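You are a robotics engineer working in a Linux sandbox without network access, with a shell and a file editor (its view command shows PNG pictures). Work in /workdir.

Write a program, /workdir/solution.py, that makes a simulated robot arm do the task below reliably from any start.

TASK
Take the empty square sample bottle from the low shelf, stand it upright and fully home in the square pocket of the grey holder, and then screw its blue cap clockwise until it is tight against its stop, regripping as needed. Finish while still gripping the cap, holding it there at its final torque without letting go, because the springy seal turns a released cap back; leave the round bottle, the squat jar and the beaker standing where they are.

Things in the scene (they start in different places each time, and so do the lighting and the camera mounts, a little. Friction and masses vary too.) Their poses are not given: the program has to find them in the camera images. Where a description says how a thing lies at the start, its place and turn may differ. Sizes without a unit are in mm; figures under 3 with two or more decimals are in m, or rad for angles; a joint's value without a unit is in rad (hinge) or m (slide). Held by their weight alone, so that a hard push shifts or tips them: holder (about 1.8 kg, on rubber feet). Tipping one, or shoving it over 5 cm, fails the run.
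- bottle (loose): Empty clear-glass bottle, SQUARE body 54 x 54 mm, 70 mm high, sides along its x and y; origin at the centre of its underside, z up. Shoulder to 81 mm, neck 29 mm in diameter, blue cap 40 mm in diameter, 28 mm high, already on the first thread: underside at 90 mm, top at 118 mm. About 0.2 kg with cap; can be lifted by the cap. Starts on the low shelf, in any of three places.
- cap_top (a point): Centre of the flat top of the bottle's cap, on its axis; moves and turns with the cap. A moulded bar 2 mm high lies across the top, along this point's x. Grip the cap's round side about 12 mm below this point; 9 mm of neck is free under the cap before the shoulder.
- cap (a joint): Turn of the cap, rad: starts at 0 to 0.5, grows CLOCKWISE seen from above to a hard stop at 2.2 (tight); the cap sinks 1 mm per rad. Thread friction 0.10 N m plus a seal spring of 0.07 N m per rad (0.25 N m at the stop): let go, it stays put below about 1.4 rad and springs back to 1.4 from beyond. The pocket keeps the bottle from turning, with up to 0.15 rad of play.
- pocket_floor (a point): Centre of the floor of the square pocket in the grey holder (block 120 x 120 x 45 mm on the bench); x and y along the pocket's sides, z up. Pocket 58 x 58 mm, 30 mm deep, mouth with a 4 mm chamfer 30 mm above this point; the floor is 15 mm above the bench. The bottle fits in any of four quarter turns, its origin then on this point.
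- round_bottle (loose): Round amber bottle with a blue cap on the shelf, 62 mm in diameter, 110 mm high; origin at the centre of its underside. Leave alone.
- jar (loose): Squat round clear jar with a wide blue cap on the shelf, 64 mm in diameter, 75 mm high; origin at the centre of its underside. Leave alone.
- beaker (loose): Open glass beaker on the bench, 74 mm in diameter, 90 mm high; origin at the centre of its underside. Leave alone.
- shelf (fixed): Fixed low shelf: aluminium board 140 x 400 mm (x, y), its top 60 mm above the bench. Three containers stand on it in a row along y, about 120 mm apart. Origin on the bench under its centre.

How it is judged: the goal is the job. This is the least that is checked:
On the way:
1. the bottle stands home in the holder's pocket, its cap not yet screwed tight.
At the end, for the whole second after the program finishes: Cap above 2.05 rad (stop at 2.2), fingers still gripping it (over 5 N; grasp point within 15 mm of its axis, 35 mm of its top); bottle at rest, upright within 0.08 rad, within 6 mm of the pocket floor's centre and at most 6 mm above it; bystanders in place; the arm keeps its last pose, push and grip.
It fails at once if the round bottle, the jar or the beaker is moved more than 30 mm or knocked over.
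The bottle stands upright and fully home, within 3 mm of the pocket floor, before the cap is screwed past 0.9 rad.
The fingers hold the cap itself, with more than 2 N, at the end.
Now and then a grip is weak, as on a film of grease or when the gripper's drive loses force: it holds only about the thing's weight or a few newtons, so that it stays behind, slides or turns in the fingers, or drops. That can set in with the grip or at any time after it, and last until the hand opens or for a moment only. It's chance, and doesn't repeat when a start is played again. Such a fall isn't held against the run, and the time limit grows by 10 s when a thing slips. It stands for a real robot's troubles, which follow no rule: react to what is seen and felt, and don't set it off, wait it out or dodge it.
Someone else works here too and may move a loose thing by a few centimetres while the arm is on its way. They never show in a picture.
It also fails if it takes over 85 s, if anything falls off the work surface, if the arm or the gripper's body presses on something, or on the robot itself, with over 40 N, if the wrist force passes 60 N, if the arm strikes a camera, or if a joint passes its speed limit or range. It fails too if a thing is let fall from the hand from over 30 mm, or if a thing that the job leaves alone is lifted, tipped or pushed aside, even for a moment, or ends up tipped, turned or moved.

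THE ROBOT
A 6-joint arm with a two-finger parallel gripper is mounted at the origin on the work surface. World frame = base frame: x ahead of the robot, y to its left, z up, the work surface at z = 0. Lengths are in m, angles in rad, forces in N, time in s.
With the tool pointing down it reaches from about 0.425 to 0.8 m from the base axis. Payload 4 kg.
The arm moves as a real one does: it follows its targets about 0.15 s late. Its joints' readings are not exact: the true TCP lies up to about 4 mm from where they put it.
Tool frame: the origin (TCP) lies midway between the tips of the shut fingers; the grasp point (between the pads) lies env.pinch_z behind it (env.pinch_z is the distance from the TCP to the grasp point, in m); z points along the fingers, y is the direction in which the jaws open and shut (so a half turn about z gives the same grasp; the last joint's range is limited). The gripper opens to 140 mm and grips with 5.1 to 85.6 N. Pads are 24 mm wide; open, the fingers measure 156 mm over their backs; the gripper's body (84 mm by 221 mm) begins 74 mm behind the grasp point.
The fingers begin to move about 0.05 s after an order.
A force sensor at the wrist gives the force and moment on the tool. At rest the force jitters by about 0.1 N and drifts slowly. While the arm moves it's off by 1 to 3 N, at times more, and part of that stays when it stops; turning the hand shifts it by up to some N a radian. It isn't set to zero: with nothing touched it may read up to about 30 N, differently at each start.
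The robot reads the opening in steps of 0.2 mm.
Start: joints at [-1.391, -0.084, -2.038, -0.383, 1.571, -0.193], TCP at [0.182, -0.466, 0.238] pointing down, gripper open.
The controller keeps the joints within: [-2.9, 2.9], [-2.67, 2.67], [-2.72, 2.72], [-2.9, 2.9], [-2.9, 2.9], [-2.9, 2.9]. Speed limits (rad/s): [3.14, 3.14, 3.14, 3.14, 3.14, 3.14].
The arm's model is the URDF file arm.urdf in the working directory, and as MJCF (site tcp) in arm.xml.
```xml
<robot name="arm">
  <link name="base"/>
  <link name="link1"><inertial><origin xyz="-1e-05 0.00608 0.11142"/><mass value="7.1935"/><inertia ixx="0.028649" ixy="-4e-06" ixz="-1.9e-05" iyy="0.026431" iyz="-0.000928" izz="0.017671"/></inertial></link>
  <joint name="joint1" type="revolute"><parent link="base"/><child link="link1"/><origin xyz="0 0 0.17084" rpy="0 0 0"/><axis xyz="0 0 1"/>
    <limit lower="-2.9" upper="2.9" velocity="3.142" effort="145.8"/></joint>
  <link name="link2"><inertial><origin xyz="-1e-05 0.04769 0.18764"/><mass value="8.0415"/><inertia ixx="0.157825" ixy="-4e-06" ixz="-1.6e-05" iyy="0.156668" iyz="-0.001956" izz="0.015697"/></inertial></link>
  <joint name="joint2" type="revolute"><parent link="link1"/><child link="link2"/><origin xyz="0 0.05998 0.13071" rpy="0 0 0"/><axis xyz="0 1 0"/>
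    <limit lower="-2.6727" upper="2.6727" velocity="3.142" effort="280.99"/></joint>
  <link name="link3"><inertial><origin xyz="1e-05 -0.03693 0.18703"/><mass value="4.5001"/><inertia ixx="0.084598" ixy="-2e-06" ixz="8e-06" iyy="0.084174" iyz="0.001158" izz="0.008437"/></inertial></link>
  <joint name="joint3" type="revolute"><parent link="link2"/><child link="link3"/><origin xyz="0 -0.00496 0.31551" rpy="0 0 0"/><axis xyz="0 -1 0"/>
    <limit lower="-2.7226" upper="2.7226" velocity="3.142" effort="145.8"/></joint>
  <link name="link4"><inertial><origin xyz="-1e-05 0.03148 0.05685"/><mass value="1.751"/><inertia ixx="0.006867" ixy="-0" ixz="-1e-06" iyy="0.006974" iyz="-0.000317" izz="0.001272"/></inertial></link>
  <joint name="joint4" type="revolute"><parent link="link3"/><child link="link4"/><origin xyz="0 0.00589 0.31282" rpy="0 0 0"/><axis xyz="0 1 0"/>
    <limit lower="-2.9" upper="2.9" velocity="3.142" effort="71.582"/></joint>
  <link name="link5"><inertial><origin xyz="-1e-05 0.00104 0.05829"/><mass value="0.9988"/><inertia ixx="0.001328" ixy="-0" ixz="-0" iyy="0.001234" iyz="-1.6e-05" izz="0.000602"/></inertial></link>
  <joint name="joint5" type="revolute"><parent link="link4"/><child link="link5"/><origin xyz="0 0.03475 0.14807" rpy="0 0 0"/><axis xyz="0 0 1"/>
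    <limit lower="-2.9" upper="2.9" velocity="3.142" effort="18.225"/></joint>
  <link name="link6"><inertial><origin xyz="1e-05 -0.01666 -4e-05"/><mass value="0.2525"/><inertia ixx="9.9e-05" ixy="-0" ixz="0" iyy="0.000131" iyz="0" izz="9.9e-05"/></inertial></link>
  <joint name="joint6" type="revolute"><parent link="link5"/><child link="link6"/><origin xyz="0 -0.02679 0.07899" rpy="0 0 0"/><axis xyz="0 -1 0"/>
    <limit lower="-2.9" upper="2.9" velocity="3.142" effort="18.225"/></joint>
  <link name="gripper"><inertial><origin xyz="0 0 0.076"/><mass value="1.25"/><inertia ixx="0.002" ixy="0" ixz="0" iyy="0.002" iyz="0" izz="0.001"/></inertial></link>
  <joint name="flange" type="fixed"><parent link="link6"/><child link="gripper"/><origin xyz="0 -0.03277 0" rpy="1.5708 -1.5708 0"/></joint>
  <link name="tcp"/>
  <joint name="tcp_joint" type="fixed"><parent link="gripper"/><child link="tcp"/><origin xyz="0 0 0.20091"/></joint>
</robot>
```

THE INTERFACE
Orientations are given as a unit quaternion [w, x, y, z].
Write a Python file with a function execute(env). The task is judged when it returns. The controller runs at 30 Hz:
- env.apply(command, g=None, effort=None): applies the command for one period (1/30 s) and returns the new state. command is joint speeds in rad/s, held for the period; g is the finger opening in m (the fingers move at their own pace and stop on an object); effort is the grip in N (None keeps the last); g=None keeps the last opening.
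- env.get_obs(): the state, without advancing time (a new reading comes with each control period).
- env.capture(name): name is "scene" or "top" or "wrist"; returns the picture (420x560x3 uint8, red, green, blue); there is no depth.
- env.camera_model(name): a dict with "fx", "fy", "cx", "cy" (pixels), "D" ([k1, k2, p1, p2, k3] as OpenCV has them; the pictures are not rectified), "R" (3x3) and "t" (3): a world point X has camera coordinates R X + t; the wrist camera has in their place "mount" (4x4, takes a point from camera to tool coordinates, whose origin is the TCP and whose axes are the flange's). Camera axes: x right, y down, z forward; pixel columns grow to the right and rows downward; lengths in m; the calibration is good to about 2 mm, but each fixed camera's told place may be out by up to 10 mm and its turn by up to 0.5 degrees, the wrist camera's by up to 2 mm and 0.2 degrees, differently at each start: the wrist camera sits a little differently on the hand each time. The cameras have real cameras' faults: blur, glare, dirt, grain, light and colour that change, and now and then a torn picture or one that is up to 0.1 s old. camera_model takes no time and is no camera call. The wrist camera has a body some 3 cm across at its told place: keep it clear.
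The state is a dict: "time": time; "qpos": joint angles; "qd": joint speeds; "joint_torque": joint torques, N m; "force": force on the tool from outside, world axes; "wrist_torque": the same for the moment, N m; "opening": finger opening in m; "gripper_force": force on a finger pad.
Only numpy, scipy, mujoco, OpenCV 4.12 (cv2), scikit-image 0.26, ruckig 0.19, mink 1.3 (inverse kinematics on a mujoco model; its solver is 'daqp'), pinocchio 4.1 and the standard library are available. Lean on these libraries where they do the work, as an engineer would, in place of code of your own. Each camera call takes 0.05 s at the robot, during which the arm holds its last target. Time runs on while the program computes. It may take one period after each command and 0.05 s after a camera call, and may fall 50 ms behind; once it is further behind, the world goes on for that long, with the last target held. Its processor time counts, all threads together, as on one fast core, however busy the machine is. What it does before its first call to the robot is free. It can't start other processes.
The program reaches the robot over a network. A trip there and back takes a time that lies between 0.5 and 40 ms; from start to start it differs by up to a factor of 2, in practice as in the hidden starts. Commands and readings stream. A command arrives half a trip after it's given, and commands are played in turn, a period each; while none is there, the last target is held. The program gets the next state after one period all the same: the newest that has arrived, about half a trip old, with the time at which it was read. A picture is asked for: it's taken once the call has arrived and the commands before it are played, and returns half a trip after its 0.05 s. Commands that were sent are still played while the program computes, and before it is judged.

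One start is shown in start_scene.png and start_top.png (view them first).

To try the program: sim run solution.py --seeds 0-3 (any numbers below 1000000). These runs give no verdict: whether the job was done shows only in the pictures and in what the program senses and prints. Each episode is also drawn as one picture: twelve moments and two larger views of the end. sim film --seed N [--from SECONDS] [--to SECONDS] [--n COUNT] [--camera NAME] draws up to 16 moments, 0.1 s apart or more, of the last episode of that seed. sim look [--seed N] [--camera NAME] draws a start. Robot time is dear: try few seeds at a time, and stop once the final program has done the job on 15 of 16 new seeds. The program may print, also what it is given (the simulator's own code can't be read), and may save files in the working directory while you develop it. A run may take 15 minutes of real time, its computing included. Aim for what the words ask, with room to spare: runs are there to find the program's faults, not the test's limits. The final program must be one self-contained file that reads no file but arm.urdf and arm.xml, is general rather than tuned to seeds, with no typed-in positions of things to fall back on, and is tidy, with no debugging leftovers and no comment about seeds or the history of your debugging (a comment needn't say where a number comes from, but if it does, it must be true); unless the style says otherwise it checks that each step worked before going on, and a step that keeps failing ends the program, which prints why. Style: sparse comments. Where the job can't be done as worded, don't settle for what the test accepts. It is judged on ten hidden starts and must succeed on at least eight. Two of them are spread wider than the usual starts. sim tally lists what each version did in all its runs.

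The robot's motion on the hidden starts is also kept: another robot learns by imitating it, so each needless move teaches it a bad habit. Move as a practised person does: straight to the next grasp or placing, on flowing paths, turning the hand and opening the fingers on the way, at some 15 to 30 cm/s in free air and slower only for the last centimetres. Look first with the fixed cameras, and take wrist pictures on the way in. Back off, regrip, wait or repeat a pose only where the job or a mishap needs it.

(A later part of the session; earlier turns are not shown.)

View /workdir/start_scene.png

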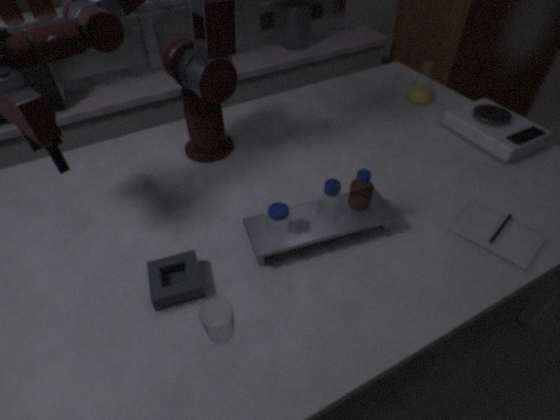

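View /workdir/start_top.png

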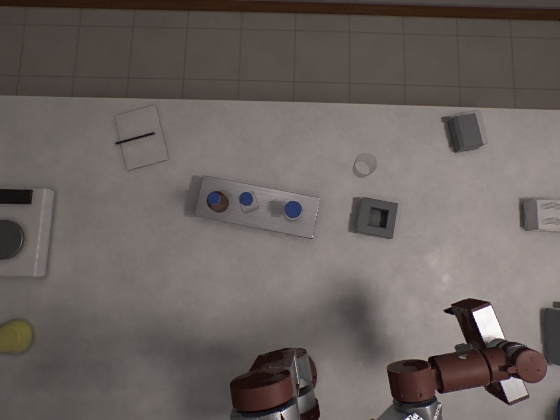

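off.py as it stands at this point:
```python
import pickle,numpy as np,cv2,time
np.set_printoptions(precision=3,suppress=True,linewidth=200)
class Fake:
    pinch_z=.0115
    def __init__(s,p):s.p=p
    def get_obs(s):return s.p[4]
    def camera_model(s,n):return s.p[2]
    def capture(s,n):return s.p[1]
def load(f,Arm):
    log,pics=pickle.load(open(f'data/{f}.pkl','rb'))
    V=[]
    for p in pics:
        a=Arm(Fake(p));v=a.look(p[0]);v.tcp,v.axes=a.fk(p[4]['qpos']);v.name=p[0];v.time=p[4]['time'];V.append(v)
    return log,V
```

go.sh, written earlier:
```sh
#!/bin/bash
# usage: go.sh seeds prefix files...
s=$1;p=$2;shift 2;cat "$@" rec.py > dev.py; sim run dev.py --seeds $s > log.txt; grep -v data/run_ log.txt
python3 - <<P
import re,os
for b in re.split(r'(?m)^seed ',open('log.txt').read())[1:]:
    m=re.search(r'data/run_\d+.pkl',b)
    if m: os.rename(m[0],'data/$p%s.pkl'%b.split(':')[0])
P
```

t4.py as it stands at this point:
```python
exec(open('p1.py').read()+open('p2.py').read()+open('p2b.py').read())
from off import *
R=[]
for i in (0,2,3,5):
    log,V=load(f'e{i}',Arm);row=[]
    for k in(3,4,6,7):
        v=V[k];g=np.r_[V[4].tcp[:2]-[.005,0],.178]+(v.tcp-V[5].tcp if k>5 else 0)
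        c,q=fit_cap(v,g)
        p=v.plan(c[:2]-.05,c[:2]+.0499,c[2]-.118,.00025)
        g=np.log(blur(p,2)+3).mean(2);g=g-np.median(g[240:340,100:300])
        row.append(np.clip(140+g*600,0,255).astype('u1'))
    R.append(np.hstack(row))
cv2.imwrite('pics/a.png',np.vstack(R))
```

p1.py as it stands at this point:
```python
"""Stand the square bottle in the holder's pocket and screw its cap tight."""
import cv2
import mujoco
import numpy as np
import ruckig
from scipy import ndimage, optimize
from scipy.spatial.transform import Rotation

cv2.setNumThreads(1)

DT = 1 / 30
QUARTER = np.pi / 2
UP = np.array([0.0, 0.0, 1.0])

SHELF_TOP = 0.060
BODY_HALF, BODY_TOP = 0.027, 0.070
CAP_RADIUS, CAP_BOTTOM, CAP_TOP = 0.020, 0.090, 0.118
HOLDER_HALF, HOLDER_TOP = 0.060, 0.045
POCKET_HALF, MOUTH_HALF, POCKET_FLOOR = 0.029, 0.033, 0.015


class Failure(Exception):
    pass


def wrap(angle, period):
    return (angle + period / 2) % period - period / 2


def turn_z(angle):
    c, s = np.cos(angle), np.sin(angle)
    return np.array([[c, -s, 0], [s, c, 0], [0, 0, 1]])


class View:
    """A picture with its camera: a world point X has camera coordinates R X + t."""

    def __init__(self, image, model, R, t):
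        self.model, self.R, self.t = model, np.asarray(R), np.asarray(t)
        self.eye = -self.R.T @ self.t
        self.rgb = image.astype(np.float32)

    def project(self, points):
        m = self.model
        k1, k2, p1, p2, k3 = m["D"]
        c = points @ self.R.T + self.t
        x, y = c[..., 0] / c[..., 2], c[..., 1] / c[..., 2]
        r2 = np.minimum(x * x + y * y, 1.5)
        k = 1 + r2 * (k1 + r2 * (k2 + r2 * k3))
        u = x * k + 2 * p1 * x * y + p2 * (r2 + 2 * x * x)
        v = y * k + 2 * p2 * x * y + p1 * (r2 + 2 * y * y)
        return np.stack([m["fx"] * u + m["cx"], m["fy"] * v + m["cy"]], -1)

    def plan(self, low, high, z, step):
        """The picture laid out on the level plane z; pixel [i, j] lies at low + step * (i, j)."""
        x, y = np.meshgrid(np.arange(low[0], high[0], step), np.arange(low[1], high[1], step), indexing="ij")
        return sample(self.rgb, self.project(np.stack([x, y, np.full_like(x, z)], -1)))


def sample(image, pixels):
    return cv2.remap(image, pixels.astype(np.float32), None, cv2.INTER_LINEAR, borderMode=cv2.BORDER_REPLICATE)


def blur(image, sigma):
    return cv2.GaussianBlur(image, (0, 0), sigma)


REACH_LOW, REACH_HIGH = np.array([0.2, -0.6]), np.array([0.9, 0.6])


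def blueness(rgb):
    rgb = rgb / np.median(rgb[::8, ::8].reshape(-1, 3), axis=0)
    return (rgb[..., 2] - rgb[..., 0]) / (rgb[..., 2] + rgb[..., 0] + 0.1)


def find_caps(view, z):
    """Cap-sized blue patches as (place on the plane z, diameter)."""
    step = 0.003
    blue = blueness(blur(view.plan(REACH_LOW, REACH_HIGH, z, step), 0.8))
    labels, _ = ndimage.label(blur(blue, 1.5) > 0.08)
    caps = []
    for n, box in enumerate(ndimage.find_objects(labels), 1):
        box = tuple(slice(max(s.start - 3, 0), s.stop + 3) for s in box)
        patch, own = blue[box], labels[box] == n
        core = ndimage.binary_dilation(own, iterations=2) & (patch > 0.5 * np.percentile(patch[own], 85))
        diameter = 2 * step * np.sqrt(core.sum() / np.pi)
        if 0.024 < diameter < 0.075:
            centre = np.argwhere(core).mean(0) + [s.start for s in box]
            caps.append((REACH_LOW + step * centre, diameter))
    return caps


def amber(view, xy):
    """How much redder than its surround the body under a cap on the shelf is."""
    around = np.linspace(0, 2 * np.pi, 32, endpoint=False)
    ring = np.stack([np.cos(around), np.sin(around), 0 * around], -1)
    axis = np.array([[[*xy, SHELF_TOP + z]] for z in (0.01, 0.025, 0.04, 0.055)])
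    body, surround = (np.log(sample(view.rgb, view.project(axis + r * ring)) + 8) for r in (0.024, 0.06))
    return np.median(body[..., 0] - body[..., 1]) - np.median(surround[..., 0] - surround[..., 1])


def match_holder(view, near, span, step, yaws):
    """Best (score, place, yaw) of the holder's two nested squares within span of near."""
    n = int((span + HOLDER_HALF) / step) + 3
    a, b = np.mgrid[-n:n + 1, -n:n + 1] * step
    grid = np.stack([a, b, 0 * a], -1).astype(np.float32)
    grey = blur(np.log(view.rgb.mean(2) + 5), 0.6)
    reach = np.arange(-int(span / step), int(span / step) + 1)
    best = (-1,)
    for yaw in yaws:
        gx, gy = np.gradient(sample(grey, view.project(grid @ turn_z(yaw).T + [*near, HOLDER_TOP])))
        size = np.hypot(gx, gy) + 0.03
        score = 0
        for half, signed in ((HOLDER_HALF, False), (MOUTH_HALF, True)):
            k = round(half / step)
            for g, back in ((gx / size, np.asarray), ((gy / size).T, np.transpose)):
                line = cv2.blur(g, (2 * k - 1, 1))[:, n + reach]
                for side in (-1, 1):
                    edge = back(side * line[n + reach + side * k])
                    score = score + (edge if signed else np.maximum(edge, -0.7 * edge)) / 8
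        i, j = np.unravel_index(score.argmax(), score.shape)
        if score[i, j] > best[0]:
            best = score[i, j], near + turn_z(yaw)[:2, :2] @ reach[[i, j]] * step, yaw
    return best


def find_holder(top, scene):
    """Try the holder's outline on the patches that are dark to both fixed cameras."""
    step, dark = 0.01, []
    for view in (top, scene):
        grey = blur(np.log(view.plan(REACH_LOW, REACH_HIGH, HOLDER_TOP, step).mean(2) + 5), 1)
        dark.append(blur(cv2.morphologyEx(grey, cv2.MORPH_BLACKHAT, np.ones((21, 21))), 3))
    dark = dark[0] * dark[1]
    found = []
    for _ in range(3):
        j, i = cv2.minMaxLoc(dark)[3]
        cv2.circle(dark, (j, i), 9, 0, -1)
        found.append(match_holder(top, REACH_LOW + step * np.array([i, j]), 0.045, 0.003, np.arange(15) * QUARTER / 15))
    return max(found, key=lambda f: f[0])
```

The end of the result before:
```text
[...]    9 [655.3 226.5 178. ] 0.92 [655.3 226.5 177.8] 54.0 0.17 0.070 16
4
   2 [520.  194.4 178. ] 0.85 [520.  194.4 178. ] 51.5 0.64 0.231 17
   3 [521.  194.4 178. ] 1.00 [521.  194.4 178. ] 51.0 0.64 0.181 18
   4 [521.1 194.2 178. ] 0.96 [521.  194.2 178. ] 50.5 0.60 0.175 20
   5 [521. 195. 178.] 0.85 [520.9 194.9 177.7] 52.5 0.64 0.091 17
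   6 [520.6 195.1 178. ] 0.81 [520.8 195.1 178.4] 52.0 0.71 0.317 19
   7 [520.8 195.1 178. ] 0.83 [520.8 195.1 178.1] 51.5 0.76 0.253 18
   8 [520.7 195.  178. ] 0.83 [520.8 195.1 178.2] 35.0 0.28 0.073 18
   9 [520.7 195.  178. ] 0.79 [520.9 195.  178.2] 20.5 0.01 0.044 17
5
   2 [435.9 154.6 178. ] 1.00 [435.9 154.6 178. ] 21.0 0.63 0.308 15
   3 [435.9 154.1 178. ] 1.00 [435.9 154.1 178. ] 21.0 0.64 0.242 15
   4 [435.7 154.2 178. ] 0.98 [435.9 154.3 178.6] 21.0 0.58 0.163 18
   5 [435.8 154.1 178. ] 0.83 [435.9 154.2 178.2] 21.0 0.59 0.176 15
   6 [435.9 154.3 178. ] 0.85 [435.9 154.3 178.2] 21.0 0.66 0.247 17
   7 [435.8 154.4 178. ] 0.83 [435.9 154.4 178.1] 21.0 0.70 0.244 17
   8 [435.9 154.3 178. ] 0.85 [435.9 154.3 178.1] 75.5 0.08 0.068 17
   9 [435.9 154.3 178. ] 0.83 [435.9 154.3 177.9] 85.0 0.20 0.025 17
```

```bash
cd /workdir; cat > t4.py <<'E'
exec(open('p1.py').read()+open('p2.py').read()+open('p2b.py').read())
from off import *
R=[]
for i in range(6):
    log,V=load(f'e{i}',Arm)
    for k in(8,9):
        v=V[k]
        if k==8 or i==2:
            h=match_holder(v,V[9].tcp[:2],.045,.002,np.arange(30)*QUARTER/30)
            h=match_holder(v,h[1],.004,.001,h[2]+np.radians(np.arange(-4,5)*.7))
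        a,b=np.mgrid[-200:200,-200:200]*.0004
        g=np.log(blur(sample(v.rgb,v.project(np.stack([a,b,0*a],-1)@turn_z(h[2]).T+[*h[1],.045])),1.5)+3).mean(2)
        g=cv2.cvtColor(np.clip(120+(g-np.median(g))*300,0,255).astype('u1'),cv2.COLOR_GRAY2BGR)
        for r in(150,82):
            for s in(-1,1): g[200+s*r,200-r:200+r:8]=g[200-r:200+r:8,200+s*r]=(0,0,255)
        R.append(g)
cv2.imwrite('pics/a.png',np.vstack([np.hstack(R[i:i+4]) for i in(0,4,8)]))
E
python3 t4.py
```

View /workdir/pics/a.png

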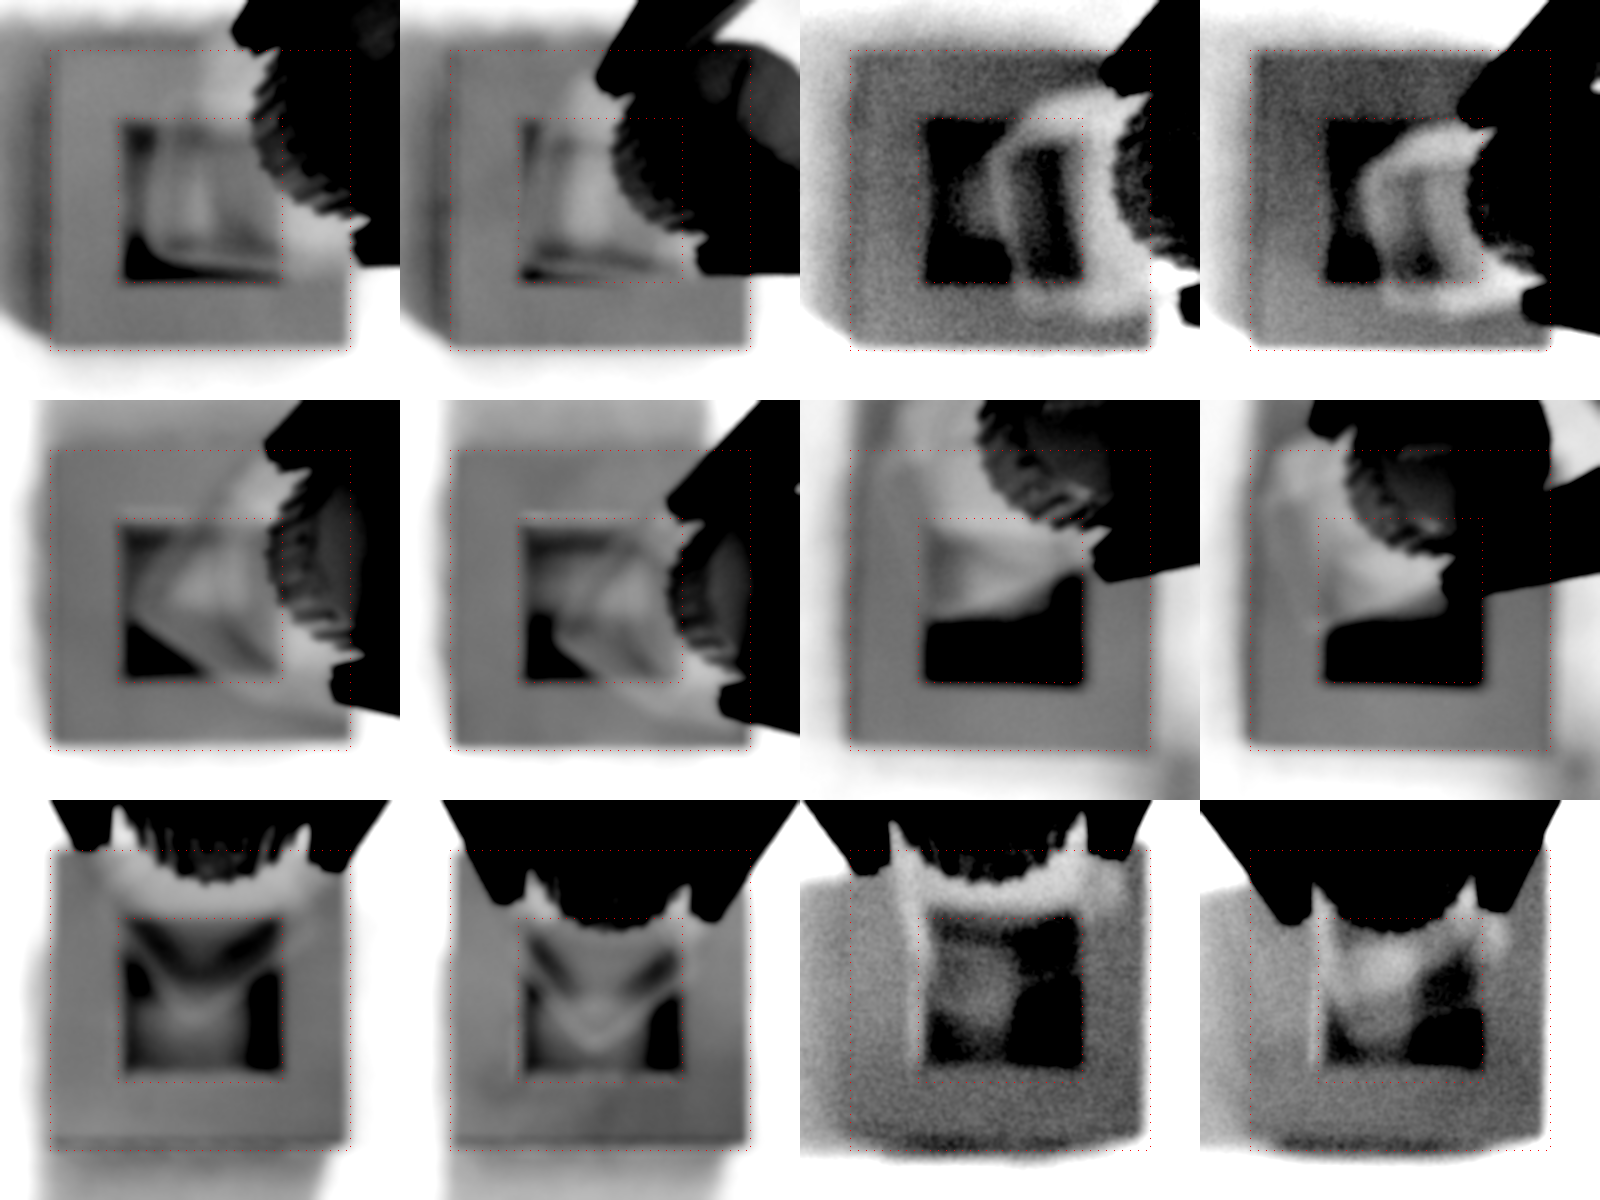

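```bash
cd /workdir; cat > solution.py <<'E'
"""Stand the square bottle in the holder's pocket and screw its cap tight."""
import cv2
import mujoco
import numpy as np
import ruckig
from scipy import ndimage, optimize
from scipy.spatial.transform import Rotation

cv2.setNumThreads(1)

DT = 1 / 30
QUARTER = np.pi / 2
UP = np.array([0.0, 0.0, 1.0])
START_JOINTS = np.array([-1.391, -0.084, -2.038, -0.383, 1.571, -0.193])
REACH_LOW, REACH_HIGH = np.array([0.2, -0.6]), np.array([0.9, 0.6])

SHELF_TOP, BEAKER_TOP = 0.060, 0.090
BODY_HALF, BODY_TOP = 0.027, 0.070
CAP_RADIUS, CAP_BOTTOM, CAP_TOP = 0.020, 0.090, 0.118
HOLDER_HALF, HOLDER_TOP = 0.060, 0.045
MOUTH_HALF, POCKET_FLOOR = 0.032, 0.015

GRIP_DEPTH, OPEN = 0.012, 0.080
CARRY_GRIP, SCREW_GRIP = 30.0, 45.0
WRIST_WOUND, WRIST_SPENT = -1.0, 2.3  # last joint: before screwing, and the farthest it may go


class Failure(Exception):
    """The job can't go on."""


class Mishap(Exception):
    """A step went wrong and can be tried again."""


def wrap(angle, period):
    return (angle + period / 2) % period - period / 2


def turn_z(angle):
    c, s = np.cos(angle), np.sin(angle)
    return np.array([[c, -s, 0], [s, c, 0], [0, 0, 1]])


def circle(radius, z, n=48):
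    a = np.linspace(0, 2 * np.pi, n, endpoint=False)
    return np.stack([radius * np.cos(a), radius * np.sin(a), np.full(n, z)], -1)


def box(xs, ys, zs):
    return np.array([[x, y, z] for x in xs for y in ys for z in zs])


def excess(value, band):
    return value - np.clip(value, -band, band)


# ---------------------------------------------------------------- seeing

CAP_RIMS = np.vstack([circle(CAP_RADIUS, 0, 96), circle(CAP_RADIUS, CAP_BOTTOM - CAP_TOP, 96)])
WAYS = circle(1, 0)[:, :2]


def sample(image, pixels):
    return cv2.remap(image, pixels.astype(np.float32), None, cv2.INTER_LINEAR, borderMode=cv2.BORDER_REPLICATE)


def blur(image, sigma):
    return cv2.GaussianBlur(image, (0, 0), sigma)


def robust_solve(A, b, scale):
    return optimize.least_squares(lambda p: A @ p - b, np.zeros(A.shape[1]), lambda p: A.copy(),
                                  loss="cauchy", f_scale=scale, max_nfev=12)


class View:
    """A picture with its camera: a world point X has camera coordinates R X + t."""

    def __init__(self, image, model, R, t):
        self.model, self.R, self.t = model, np.asarray(R), np.asarray(t)
        self.eye = -self.R.T @ self.t
        self.rgb = image.astype(np.float32)
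        self.grey = np.log(blur(cv2.cvtColor(self.rgb, cv2.COLOR_RGB2GRAY), 0.7) + 3)
        self.clear = np.pad(np.ones_like(self.grey)[1:-1, 1:-1], 1)

    def project(self, points):
        m = self.model
        k1, k2, p1, p2, k3 = m["D"]
        c = points @ self.R.T + self.t
        x, y = c[..., 0] / c[..., 2], c[..., 1] / c[..., 2]
        r2 = np.minimum(x * x + y * y, 1.5)
        k = 1 + r2 * (k1 + r2 * (k2 + r2 * k3))
        u = x * k + 2 * p1 * x * y + p2 * (r2 + 2 * x * x)
        v = y * k + 2 * p2 * x * y + p1 * (r2 + 2 * y * y)
        return np.stack([m["fx"] * u + m["cx"], m["fy"] * v + m["cy"]], -1)

    def without(self, *solids):
        """The mask of clear pixels, less those that these convex solids hide."""
        clear = self.clear.copy()
        for corners in solids:
            cv2.fillConvexPoly(clear, cv2.convexHull(self.project(corners).astype(np.int32)), 0)
        return clear

    def plan(self, low, high, z, step):
        """The picture laid out on the level plane z; pixel [i, j] lies at low + step * (i, j)."""
        x, y = np.mgrid[low[0]:high[0]:step, low[1]:high[1]:step]
        return sample(self.rgb, self.project(np.stack([x, y, np.full_like(x, z)], -1)))


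def blueness(rgb):
    rgb = rgb / (np.median(rgb[::6, ::6].reshape(-1, 3), axis=0) + 0.1)
    return (rgb[..., 2] - rgb[..., 0]) / (rgb[..., 2] + rgb[..., 0] + 0.1)


def find_caps(view, z, low=REACH_LOW, high=REACH_HIGH, level=0.5):
    """Cap-sized blue patches as (place on the plane z, diameter)."""
    step = 0.003
    blue = blueness(blur(view.plan(low, high, z, step), 0.8))
    labels, _ = ndimage.label(blur(blue, 1.5) > 0.08)
    caps = []
    for n, cut in enumerate(ndimage.find_objects(labels), 1):
        cut = tuple(slice(max(s.start - 3, 0), s.stop + 3) for s in cut)
        patch, own = blue[cut], labels[cut] == n
        if own.sum() < 30:
            continue
        core = ndimage.binary_dilation(own, iterations=2) & (patch > level * np.percentile(patch[own], 85))
        diameter = 2 * step * np.sqrt(core.sum() / np.pi)
        if 0.024 < diameter < 0.065:
            centre = np.argwhere(core).mean(0) + [s.start for s in cut]
            caps.append((np.r_[low + step * centre, z], diameter))
    return caps


def amber(view, top):
    """How much redder than its surround the body under a cap is."""
    axis = top - np.array([0.06, 0.075, 0.09, 0.105])[:, None, None] * UP
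    body, surround = (np.log(sample(view.rgb, view.project(axis + circle(r, 0))) + 8) for r in (0.024, 0.06))
    return np.median(body[..., 0] - body[..., 1]) - np.median(surround[..., 0] - surround[..., 1])


def fit_cap(view, top, free=np.eye(3)[:2]):
    """Slide an upright cap's outline along two directions onto the edges: (top's centre, share that fits)."""
    top, red, margin = np.array(top, float), blur(view.rgb[..., 0], 1.0), -1.5
    for reach in (14, 8, 4):
        rim = CAP_RIMS[(view.project(CAP_RIMS + top) @ WAYS.T).argmax(0)] + top
        pixels, steps = view.project(rim), np.arange(-reach, reach + 0.1, 0.5)
        rise = np.gradient(sample(red, pixels[:, None] + (margin + steps[:, None]) * WAYS[:, None]), axis=1)
        seen = rise.max(1) > 0.25 * np.percentile(rise.max(1), 80)
        if seen.sum() < 12:
            return top, 0.0
        shifts = [((view.project(rim + 0.001 * d) - pixels) * WAYS).sum(1) for d in free]
        A = np.column_stack([*shifts, np.ones(len(WAYS))])
        fit = robust_solve(A[seen], steps[rise.argmax(1)][seen], reach / 3)
        top += 0.001 * np.clip(fit.x[:2], -15, 15) @ free
        grown = margin + fit.x[2]  # blur makes a dark cap look a little small
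        margin = np.clip(grown, -4, 1)
    return top, np.sum(abs(fit.fun + margin - grown) < 2) / len(WAYS)


def fit_body(view, top):
    """The square body's turn, and how well its glass walls show as dark bands."""
    base, yaws = top - CAP_TOP * UP, np.radians(np.arange(0, 90, 2))
    to_eye = view.eye - base
    angle = (yaws[:, None] + QUARTER * np.arange(4)).reshape(-1, 1)
    out = np.stack([np.cos(angle), np.sin(angle), 0 * angle], -1)
    side = base + np.cross(UP, out) * np.linspace(-0.023, 0.023, 16)[:, None]
    facing = (out @ to_eye)[..., None]
    outer = side + BODY_HALF * out + (facing < BODY_HALF) * BODY_TOP * UP
    inner = side + np.interp(facing, [0.03, 0.05], [0.023, 0.0265]) * out + BODY_TOP * UP
    clear, bands = view.without(CAP_RIMS * [1.2, 1.2, 1] + top), 0
    for edge, sign in ((outer, 1), (inner, -1)):
        a, b = view.project(edge + 0.0015 * out), view.project(edge - 0.0015 * out)
        bands = bands + sign * np.tanh((sample(view.grey, a) - sample(view.grey, b)) / 0.06)
    scores = (bands * sample(clear, b)).reshape(len(yaws), -1).mean(1)

    # A band is sharpest when it is averaged along its true direction.
    rough, turns = yaws[scores.argmax()], np.radians(np.arange(-14, 14.1, 0.5))
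    u, v = np.mgrid[0.008:0.038:0.001, -0.02:0.0201:0.002]
    strip, sharpness = np.stack([u, v, 0 * u], -1), np.zeros(len(turns))
    for wall in rough + QUARTER * np.arange(4):
        if turn_z(wall)[:, 0] @ to_eye > 0.55 * np.linalg.norm(to_eye[:2]):
            grids = np.vstack([strip @ turn_z(wall + t).T for t in turns])
            shade = sample(view.grey, view.project(grids + base)).reshape(-1, *u.shape)
            bend = ndimage.gaussian_filter1d(shade - shade.mean(), 1.6, axis=1, order=2)[:, 4:-4]
            sharpness += (np.tanh(bend / 0.01).mean(2) ** 2).mean(1)
    return rough + turns[sharpness.argmax()], scores.max()


def match_holder(view, near, span, step, yaws):
    """Best (score, place, yaw) of the holder's two nested squares within span of near."""
    n = int((span + HOLDER_HALF) / step) + 3
    a, b = np.mgrid[-n:n + 1, -n:n + 1] * step
    grid = np.stack([a, b, 0 * a], -1)
    reach = np.arange(-int(span / step), int(span / step) + 1)
    grey = blur(view.grey, 0.45 * step * view.model["fx"] / view.eye[2])
    best = (-1,)
    for yaw in yaws:
        pixels = view.project(grid @ turn_z(yaw).T + [*near, HOLDER_TOP])
        gx, gy = np.gradient(sample(grey, pixels))
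        weight = sample(view.clear, pixels) / (np.hypot(gx, gy) + 0.03)
        score = 0
        for half in (HOLDER_HALF, MOUTH_HALF):
            k = round(half / step)
            for g, back in ((gx * weight, np.asarray), ((gy * weight).T, np.transpose)):
                line = cv2.blur(g, (2 * k - 1, 1))[:, n + reach]
                for side in (-1, 1):
                    edge = back(side * line[n + reach + side * k])
                    # The pocket is always darker than the block; a shadow beside the block may be too.
                    score = score + (edge if half == MOUTH_HALF else np.maximum(edge, -0.7 * edge)) / 8
        i, j = np.unravel_index(score.argmax(), score.shape)
        if score[i, j] > best[0]:
            best = score[i, j], near + turn_z(yaw)[:2, :2] @ reach[[i, j]] * step, yaw
    return best


def fit_holder(view, place, yaw):
    """Refine the holder's place and turn on short stretches of its edges."""
    light, steps = blur(np.exp(2 * view.grey), 0.8), np.arange(-5, 5.1, 0.25)
    for _ in range(2):
        rows, gaps = [], []
        for wall in yaw + QUARTER * np.arange(4):
            out, along = turn_z(wall).T[:2]
            flank_shows = out[:2] @ (view.eye[:2] - place) > HOLDER_HALF + 0.005
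            for half, trust, stretches in ((HOLDER_HALF, 1 - 0.5 * flank_shows, np.linspace(-0.045, 0.045, 6)),
                                           (MOUTH_HALF, 0.6, np.linspace(-0.018, 0.018, 3))):
                for s in stretches:
                    line = [*place, HOLDER_TOP] + (s + np.linspace(-0.009, 0.009, 13))[:, None] * along
                    pixels = view.project(line + (half + 0.001 * steps)[:, None, None] * out)
                    profile = sample(light, pixels).mean(1)
                    rise = ndimage.gaussian_filter1d(profile, 3, order=1) / profile.mean()
                    rise = abs(rise) if half == HOLDER_HALF else rise
                    if sample(view.clear, pixels).min() > 0.5 and abs(steps[rise.argmax()]) < 3.6:
                        weight = trust * np.clip(rise.max() / 0.025, 0, 1)
                        rows.append(weight * np.array([*out[:2], -s / 0.05]))
                        gaps.append(weight * steps[rise.argmax()])
        shift = 0.001 * robust_solve(np.vstack([*rows, 0.2 * np.eye(3)]), np.r_[gaps, 0, 0, 0], 0.8).x
        place, yaw = place + shift[:2], yaw + shift[2] / 0.05
    return place, yaw


def find_holder(top, scene):
    """Try the holder's outline on the patches that are dark to both fixed cameras."""
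    step, dark = 0.01, 1
    for view in (top, scene):
        grey = blur(np.log(view.plan(REACH_LOW, REACH_HIGH, HOLDER_TOP, step).mean(2) + 5), 1)
        dark = dark * blur(cv2.morphologyEx(grey, cv2.MORPH_BLACKHAT, np.ones((21, 21))), 3)
    found = []
    for _ in range(3):
        j, i = cv2.minMaxLoc(dark)[3]
        cv2.circle(dark, (j, i), 9, 0, -1)
        near = REACH_LOW + step * np.array([i, j])
        found.append(match_holder(top, near, 0.045, 0.003, np.arange(15) * QUARTER / 15))
    return max(found, key=lambda f: f[0])


# ---------------------------------------------------------------- moving

def polar(pose):
    return np.array([np.hypot(pose[0], pose[1]), np.arctan2(pose[1], pose[0]), *pose[2:]])


def cartesian(pose):
    return np.array([pose[0] * np.cos(pose[1]), pose[0] * np.sin(pose[1]), *pose[2:]])


class Arm:
    """Moves the grasp point's pose (x, y, z, yaw) by strokes that swing round the base and may overlap."""

    def __init__(self, env):
        self.env = env
        self.model = mujoco.MjModel.from_xml_path("arm.xml")
        self.data = mujoco.MjData(self.model)
        self.obs = env.get_obs()
        # The resting arm sags a little from its target, and speeds add to the target.
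        at_start = np.allclose(self.obs["qpos"], START_JOINTS, atol=0.015)
        self.q = np.array(START_JOINTS if at_start else self.obs["qpos"])
        self.goal = self.pose_of(self.q)
        self.strokes, self.felt = [], []
        self.opening = self.effort = None
        self.holding = False

    def fk(self, q):
        self.data.qpos[:] = q
        mujoco.mj_kinematics(self.model, self.data)
        return self.data.site_xpos[0].copy(), self.data.site_xmat[0].reshape(3, 3).copy()

    def pose_of(self, q):
        tcp, axes = self.fk(q)
        return np.r_[tcp - self.env.pinch_z * axes[:, 2], q[0] - q[5]]

    @property
    def pose(self):
        return self.pose_of(self.obs["qpos"])

    def ik(self, pose):
        q, jac = self.q.copy(), np.zeros((6, 6))
        wanted = turn_z(pose[3]) * [1, -1, -1]
        for _ in range(3):
            tcp, axes = self.fk(q)
            mujoco.mj_comPos(self.model, self.data)
            mujoco.mj_jacSite(self.model, self.data, jac[:3], jac[3:], 0)
            error = np.r_[pose[:3] + self.env.pinch_z * wanted[:, 2] - tcp,
                          Rotation.from_matrix(wanted @ axes.T).as_rotvec()]
            q += jac.T @ np.linalg.solve(jac @ jac.T + 1e-5 * np.eye(6), error)
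        return q

    def yaw_for(self, place, wrist):
        """The hand's yaw at a place when the last joint stands at wrist."""
        sideways = self.fk([0, 0, 0, 0, QUARTER, 0])[0][1]
        return np.arctan2(place[1], place[0]) - np.arcsin(sideways / np.hypot(*place[:2])) - wrist

    def go(self, xy=None, z=None, yaw=None, speed=0.28, spin=1.2):
        goal = self.goal.copy()
        for part, value in ((slice(2), xy), (2, z), (3, yaw)):
            if value is not None:
                goal[part] = value
        move, length = polar(goal) - polar(self.goal), np.linalg.norm((goal - self.goal)[:3])
        size = max(length, 0.2 * abs(move[3]), 1e-4)
        ask, stroke = ruckig.InputParameter(1), ruckig.Trajectory(1)
        ask.current_position, ask.target_position = [1], [0]
        ask.max_velocity = [1 / max(length / speed, abs(move[3]) / spin, DT)]
        ask.max_acceleration, ask.max_jerk = [0.8 / size], [5 / size]
        ruckig.Ruckig(1).calculate(ask, stroke)
        self.strokes.append([move * stroke.at_time(t)[0][0] for t in np.arange(DT, stroke.duration, DT)])
        self.goal = goal

    def step(self):
        pose = cartesian(polar(self.goal) - sum(s.pop(0) for s in self.strokes if s))
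        self.strokes = [s for s in self.strokes if s]
        speeds = (self.ik(pose) - self.q) / DT
        speeds /= max(1, abs(speeds).max() / 2.2)
        self.q += speeds * DT
        self.obs = self.env.apply(speeds, self.opening, self.effort)
        self.felt.append(np.r_[self.obs["force"], self.obs["wrist_torque"][2]])
        if self.holding and self.obs["opening"] < 0.033:
            self.holding = False
            raise Mishap("the bottle slipped out of the fingers")

    def time_left(self):
        return DT * max(map(len, self.strokes), default=0)

    def run(self, early=0.0):
        while self.time_left() > early:
            self.step()

    def wait(self, seconds):
        for _ in range(round(seconds / DT)):
            self.step()

    def halt(self):
        """Put the target where the arm is, so that it doesn't press on through its lag."""
        self.strokes, self.goal = [], self.pose

    def load(self, periods=1):
        """Mean force and vertical torque of the last periods."""
        return np.mean(self.felt[-periods:], axis=0)

    def look(self, name):
        model, image = self.env.camera_model(name), self.env.capture(name)
        self.obs = self.env.get_obs()
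        if name != "wrist":
            return View(image, model, model["R"], model["t"])
        tcp, axes = self.fk(self.obs["qpos"] - 0.05 * self.obs["qd"])  # the picture is from the call's start
        mount = np.asarray(model["mount"])
        R = (axes @ mount[:3, :3]).T
        view = View(image, model, R, -R @ (tcp + axes @ mount[:3, 3]))
        view.hand, view.axes = tcp - self.env.pinch_z * axes[:, 2], axes
        finger = box((-0.015, 0.015), self.obs["opening"] / 2 + np.array([-0.003, 0.012]), (-0.085, 0.003))
        palm = box((-0.044, 0.044), (-0.11, 0.11), (-0.085, -0.084))
        view.clear = view.without(*(part @ axes.T + tcp for part in (finger, finger * [1, -1, 1], palm)))
        return view


# ---------------------------------------------------------------- the job
E
cp solution.py head.py; cat > job.py <<'E'
def execute(env):
    np.set_printoptions(precision=4,suppress=True)
    arm=Arm(env)
    top,scene=arm.look('top'),arm.look('scene')
    caps=find_caps(top,.175)
    cap=min(caps,key=lambda c:((c[1]-.0395)/.004)**2+20*max(amber(top,c[0])+amber(scene,c[0]),0))[0];cap[2]=.178
    _,h,hy=find_holder(top,scene)
    arm.opening,arm.effort=OPEN,CARRY_GRIP
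    arm.go(cap[:2],.26,arm.yaw_for(cap,-.8));arm.run(.45)
    arm.go(z=.21,speed=.15);arm.run(.4)
    for k in range(3):
        v=arm.look('wrist');r=[]
        for c,d in find_caps(v,cap[2],cap[:2]-.17,cap[:2]+.17,.35):
            c,q=fit_cap(v,c);r.append((*fit_body(v,c),q,amber(v,c),d,*c))
        r=np.array(r);print(r);r=r[(r[:,1]*r[:,2]).argmax()];cap=r[-3:];by=r[0]
        if k==0:arm.go(cap[:2]);arm.run();arm.wait(.15)
    arm.go(cap[:2]);arm.go(z=cap[2]-GRIP_DEPTH,speed=.1);arm.run()
    arm.opening=0;arm.wait(.45);rel=by-arm.goal[3];off=(cap-arm.goal[:3])@turn_z(arm.goal[3])
    y0=arm.yaw_for(h,WRIST_WOUND);yaw=y0+wrap(hy-rel-y0,QUARTER)
    arm.go(z=.296);arm.run(.45)
    arm.go(h-.025*turn_z(yaw)[:2,0],yaw=yaw);arm.run(.6);arm.go(z=.226);arm.run();arm.wait(.15)
    for k in range(2):
        v=arm.look('wrist');c,q=fit_cap(v,v.hand+turn_z(arm.pose[3])@off,np.array([v.axes[:,1],UP]))
        off=(c-v.hand)@turn_z(arm.pose[3]);v.clear=v.without(CAP_RIMS*[1.15,1.15,1]+c)
        m=match_holder(v,h,.06,.003,hy+np.radians(np.arange(-20,21,4)));h,hy=fit_holder(v,*m[1:]);print(off,q,np.hstack(m),h,hy)
    yaw+=wrap(hy-rel-yaw,QUARTER);o=turn_z(yaw)@off;zb=CAP_TOP-o[2]
    arm.go(h-o[:2],yaw=yaw);arm.go(z=zb+.06,speed=.15);arm.run();arm.wait(.2);f0=arm.load(8)
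    v=arm.look('wrist');v.clear=v.without(CAP_RIMS*[1.15,1.15,1]+v.hand+o);print(match_holder(v,h,.06,.003,[hy]),fit_holder(v,h,hy))
    arm.go(z=zb+.02,speed=.04);arm.run(.2);arm.go(z=zb+.008,speed=.012)
    while arm.strokes and (arm.load()-f0)[2]<6:arm.step()
    arm.halt();print('seat',arm.obs['time'],arm.goal[2]-zb);arm.effort=SCREW_GRIP;arm.wait(.3)
    T=[];y0=arm.goal[3]
    while y0-arm.goal[3]<2.5:
        w=1 if y0-arm.goal[3]<1.6 else .35
        arm.goal[3]-=w*DT;arm.goal[2]-=w*DT*.001;arm.goal[:2]=h-(turn_z(arm.goal[3])@off)[:2];arm.step()
        if w<1 and arm.load(2)[3]-np.median(np.array(arm.felt[-20:-5])[:,3])>.2:break
    print('stop',y0-arm.pose[3]);arm.wait(1)
E
./go.sh 6-9 f head.py job.py; cat > tr.py <<'E'
exec(open('head.py').read())
from off import *
import sys
log,pics=pickle.load(open(f'data/{sys.argv[1]}.pkl','rb'));a=Arm(Fake((0,0,0,0,log[0][3])))
t0,t1,n=map(float,sys.argv[2:5]);q=START_JOINTS.copy();f0=None
for k,(c,g,e,o) in enumerate(log):
    q+=c/30
    if t0<o['time']<t1:
        f=np.r_[o['force'],o['wrist_torque'][2]]
        if f0 is None:f0=np.mean([np.r_[l[3]['force'],l[3]['wrist_torque'][2]] for l in log[k-5:k+1]],0)
        p=a.pose_of(o['qpos']);d=a.pose_of(q)-p
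        if k%n==0:print('%.2f'%o['time'],(p[:3]*1e3).round(1),'%.3f'%p[3],(d[:4]*1e3).round(1),(f-f0)[:3].round(1),'T %.3f j6 %.2f op %.1f g %.0f'%((f-f0)[3],o['joint_torque'][5],o['opening']*1e3,o['gripper_force']))
E
```

```text
seed 6: ran (14.87 s, 0.05 s of it while the program computed)
  peaks (forces smoothed over 0.04 s; joint_speed as a share of its limit): {'wrist_N': 10.28, 'joint_speed': 0.32}
  printed:
    [[ 1.4137  0.3745  0.75   -0.0493  0.0396  0.5371  0.0567  0.178 ]
     [ 1.0559  0.1099  0.7917 -0.0412  0.0463  0.5754  0.1857  0.178 ]]
    [[ 1.4224  0.4889  1.     -0.0491  0.0393  0.5372  0.054   0.178 ]
     [ 1.0996  0.03    0.7292 -0.0419  0.0445  0.5778  0.1836  0.178 ]]
    [[ 1.4661  0.5144  0.9792 -0.0501  0.039   0.5379  0.0539  0.178 ]
     [ 0.6196  0.1075  0.7292 -0.0465  0.0445  0.5781  0.1837  0.178 ]]
    [0.     0.0001 0.0139] 0.8125 [ 0.6778  0.543  -0.1995  0.1745] [ 0.542  -0.1989] 0.15842262438001548
    [0.     0.0001 0.0139] 0.8125 [ 0.6597  0.542  -0.1989  0.1584] [ 0.5417 -0.1987] 0.15596057799582727
    (np.float32(0.44700864), array([ 0.5417, -0.1987]), np.float64(0.15596057799582727)) (array([ 0.5438, -0.1983]), np.float64(0.15404447291152723))
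    seat 9.4 0.017806847319371502
    stop 2.011168250509983
seed 7: ran (16.96 s, 0.05 s of it while the program computed)
  peaks (forces smoothed over 0.04 s; joint_speed as a share of its limit): {'wrist_N': 8.91, 'joint_speed': 0.32}
  printed:
    [[ 0.6981  0.      0.8958 -0.0256  0.0487  0.5868  0.1804  0.178 ]
     [ 1.4137  0.3636  1.     -0.0485  0.0416  0.6243  0.2597  0.178 ]]
    [[ 1.3963  0.5075  1.     -0.0427  0.0424  0.6251  0.2586  0.178 ]]
    [[ 1.405   0.5001  1.     -0.0415  0.0421  0.6251  0.2586  0.178 ]]
    [0.     0.0011 0.0129] 0.75 [ 0.6272  0.4488 -0.2627  1.1519] [ 0.449  -0.2639] 1.1670853471061589
    [0.     0.0013 0.0128] 0.75 [ 0.623   0.4462 -0.2627  1.1671] [ 0.4483 -0.2632] 1.1657828552351834
    (np.float32(0.45058426), array([ 0.4483, -0.2632]), np.float64(1.1657828552351834)) (array([ 0.4492, -0.2629]), np.float64(1.1709694947198117))
    seat 11.325 0.01653870588200891
    stop 2.0714726311948093
seed 8: ran (15.46 s, 0.05 s of it while the program computed)
  peaks (forces smoothed over 0.04 s; joint_speed as a share of its limit): {'wrist_N': 59.06, 'joint_speed': 0.34}; upsets: ['holder was moved 16 mm at 7.2 s']
  printed:
    [[ 0.8639  0.7248  1.     -0.0124  0.0396  0.4704  0.0049  0.178 ]
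     [ 1.1868  0.0668  0.875  -0.0105  0.0459  0.5083  0.1242  0.178 ]]
    [[ 0.8465  0.6335  1.     -0.0109  0.0401  0.4707  0.0043  0.178 ]
     [ 1.5708  0.016   0.75   -0.0118  0.0441  0.5094  0.1245  0.178 ]]
    [[ 0.8552  0.6277  1.     -0.0091  0.0393  0.4707  0.0043  0.178 ]
     [ 1.0821 -0.0048  0.7917 -0.0113  0.0436  0.5095  0.1243  0.178 ]]
    [0.     0.0014 0.0135] 0.7916666666666666 [ 0.6916  0.3803 -0.2352  0.5236] [ 0.3791 -0.2346] 0.49652462231677696
    [0.     0.0013 0.0133] 0.7916666666666666 [ 0.6993  0.3791 -0.2346  0.4965] [ 0.379  -0.2346] 0.4943472913439929
    (np.float32(0.47119847), array([ 0.3867, -0.2236]), np.float64(0.4943472913439929)) (array([ 0.3795, -0.2303]), np.float64(0.5128227738813323))
    seat 8.6583 0.04181638729211054
    stop 2.4593490395871926
seed 9: ran (16.19 s, 0.05 s of it while the program computed)
  peaks (forces smoothed over 0.04 s; joint_speed as a share of its limit): {'wrist_N': 51.73, 'joint_speed': 0.32}; upsets: ['holder was moved 22 mm at 7.9 s']
  printed:
    [[ 0.4538  0.2193  0.8542 -0.008   0.0455  0.4749  0.2541  0.178 ]
     [ 0.6632  0.501   1.     -0.0356  0.0419  0.4951  0.1595  0.178 ]
     [ 0.2443  0.      0.5833  0.1119  0.0307  0.5042  0.0228  0.178 ]]
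    [[ 0.2793  0.1881  0.8333 -0.0208  0.0434  0.4762  0.2543  0.178 ]
     [ 0.6283  0.329   1.     -0.0303  0.0401  0.4959  0.1573  0.178 ]]
    [[ 0.2793  0.1753  0.8542 -0.0208  0.0424  0.4757  0.2545  0.178 ]
     [ 0.6458  0.3218  1.     -0.0279  0.0402  0.4954  0.1573  0.178 ]]
    [ 0.     -0.0001  0.0132] 0.7916666666666666 [ 0.5255  0.4818 -0.1768  1.2915] [ 0.4828 -0.1779] 1.297825639917892
    [ 0.     -0.0001  0.0132] 0.7916666666666666 [ 0.5284  0.4828 -0.1779  1.2978] [ 0.4826 -0.1778] 1.294341293165982
    (np.float32(0.28887248), array([ 0.5197, -0.1789]), np.float64(1.294341293165982)) (array([ 0.4818, -0.1814]), np.float64(1.4164971099657342))
    seat 9.3917 0.04250965840804466
    stop 2.4572141400434733
seed 6 drawn, picture: /workdir/pics/film_36_6.png
seed 7 drawn, picture: /workdir/pics/film_36_7.png
seed 8 drawn, picture: /workdir/pics/film_36_8.png
seed 9 drawn, picture: /workdir/pics/film_36_9.png
4 run
```

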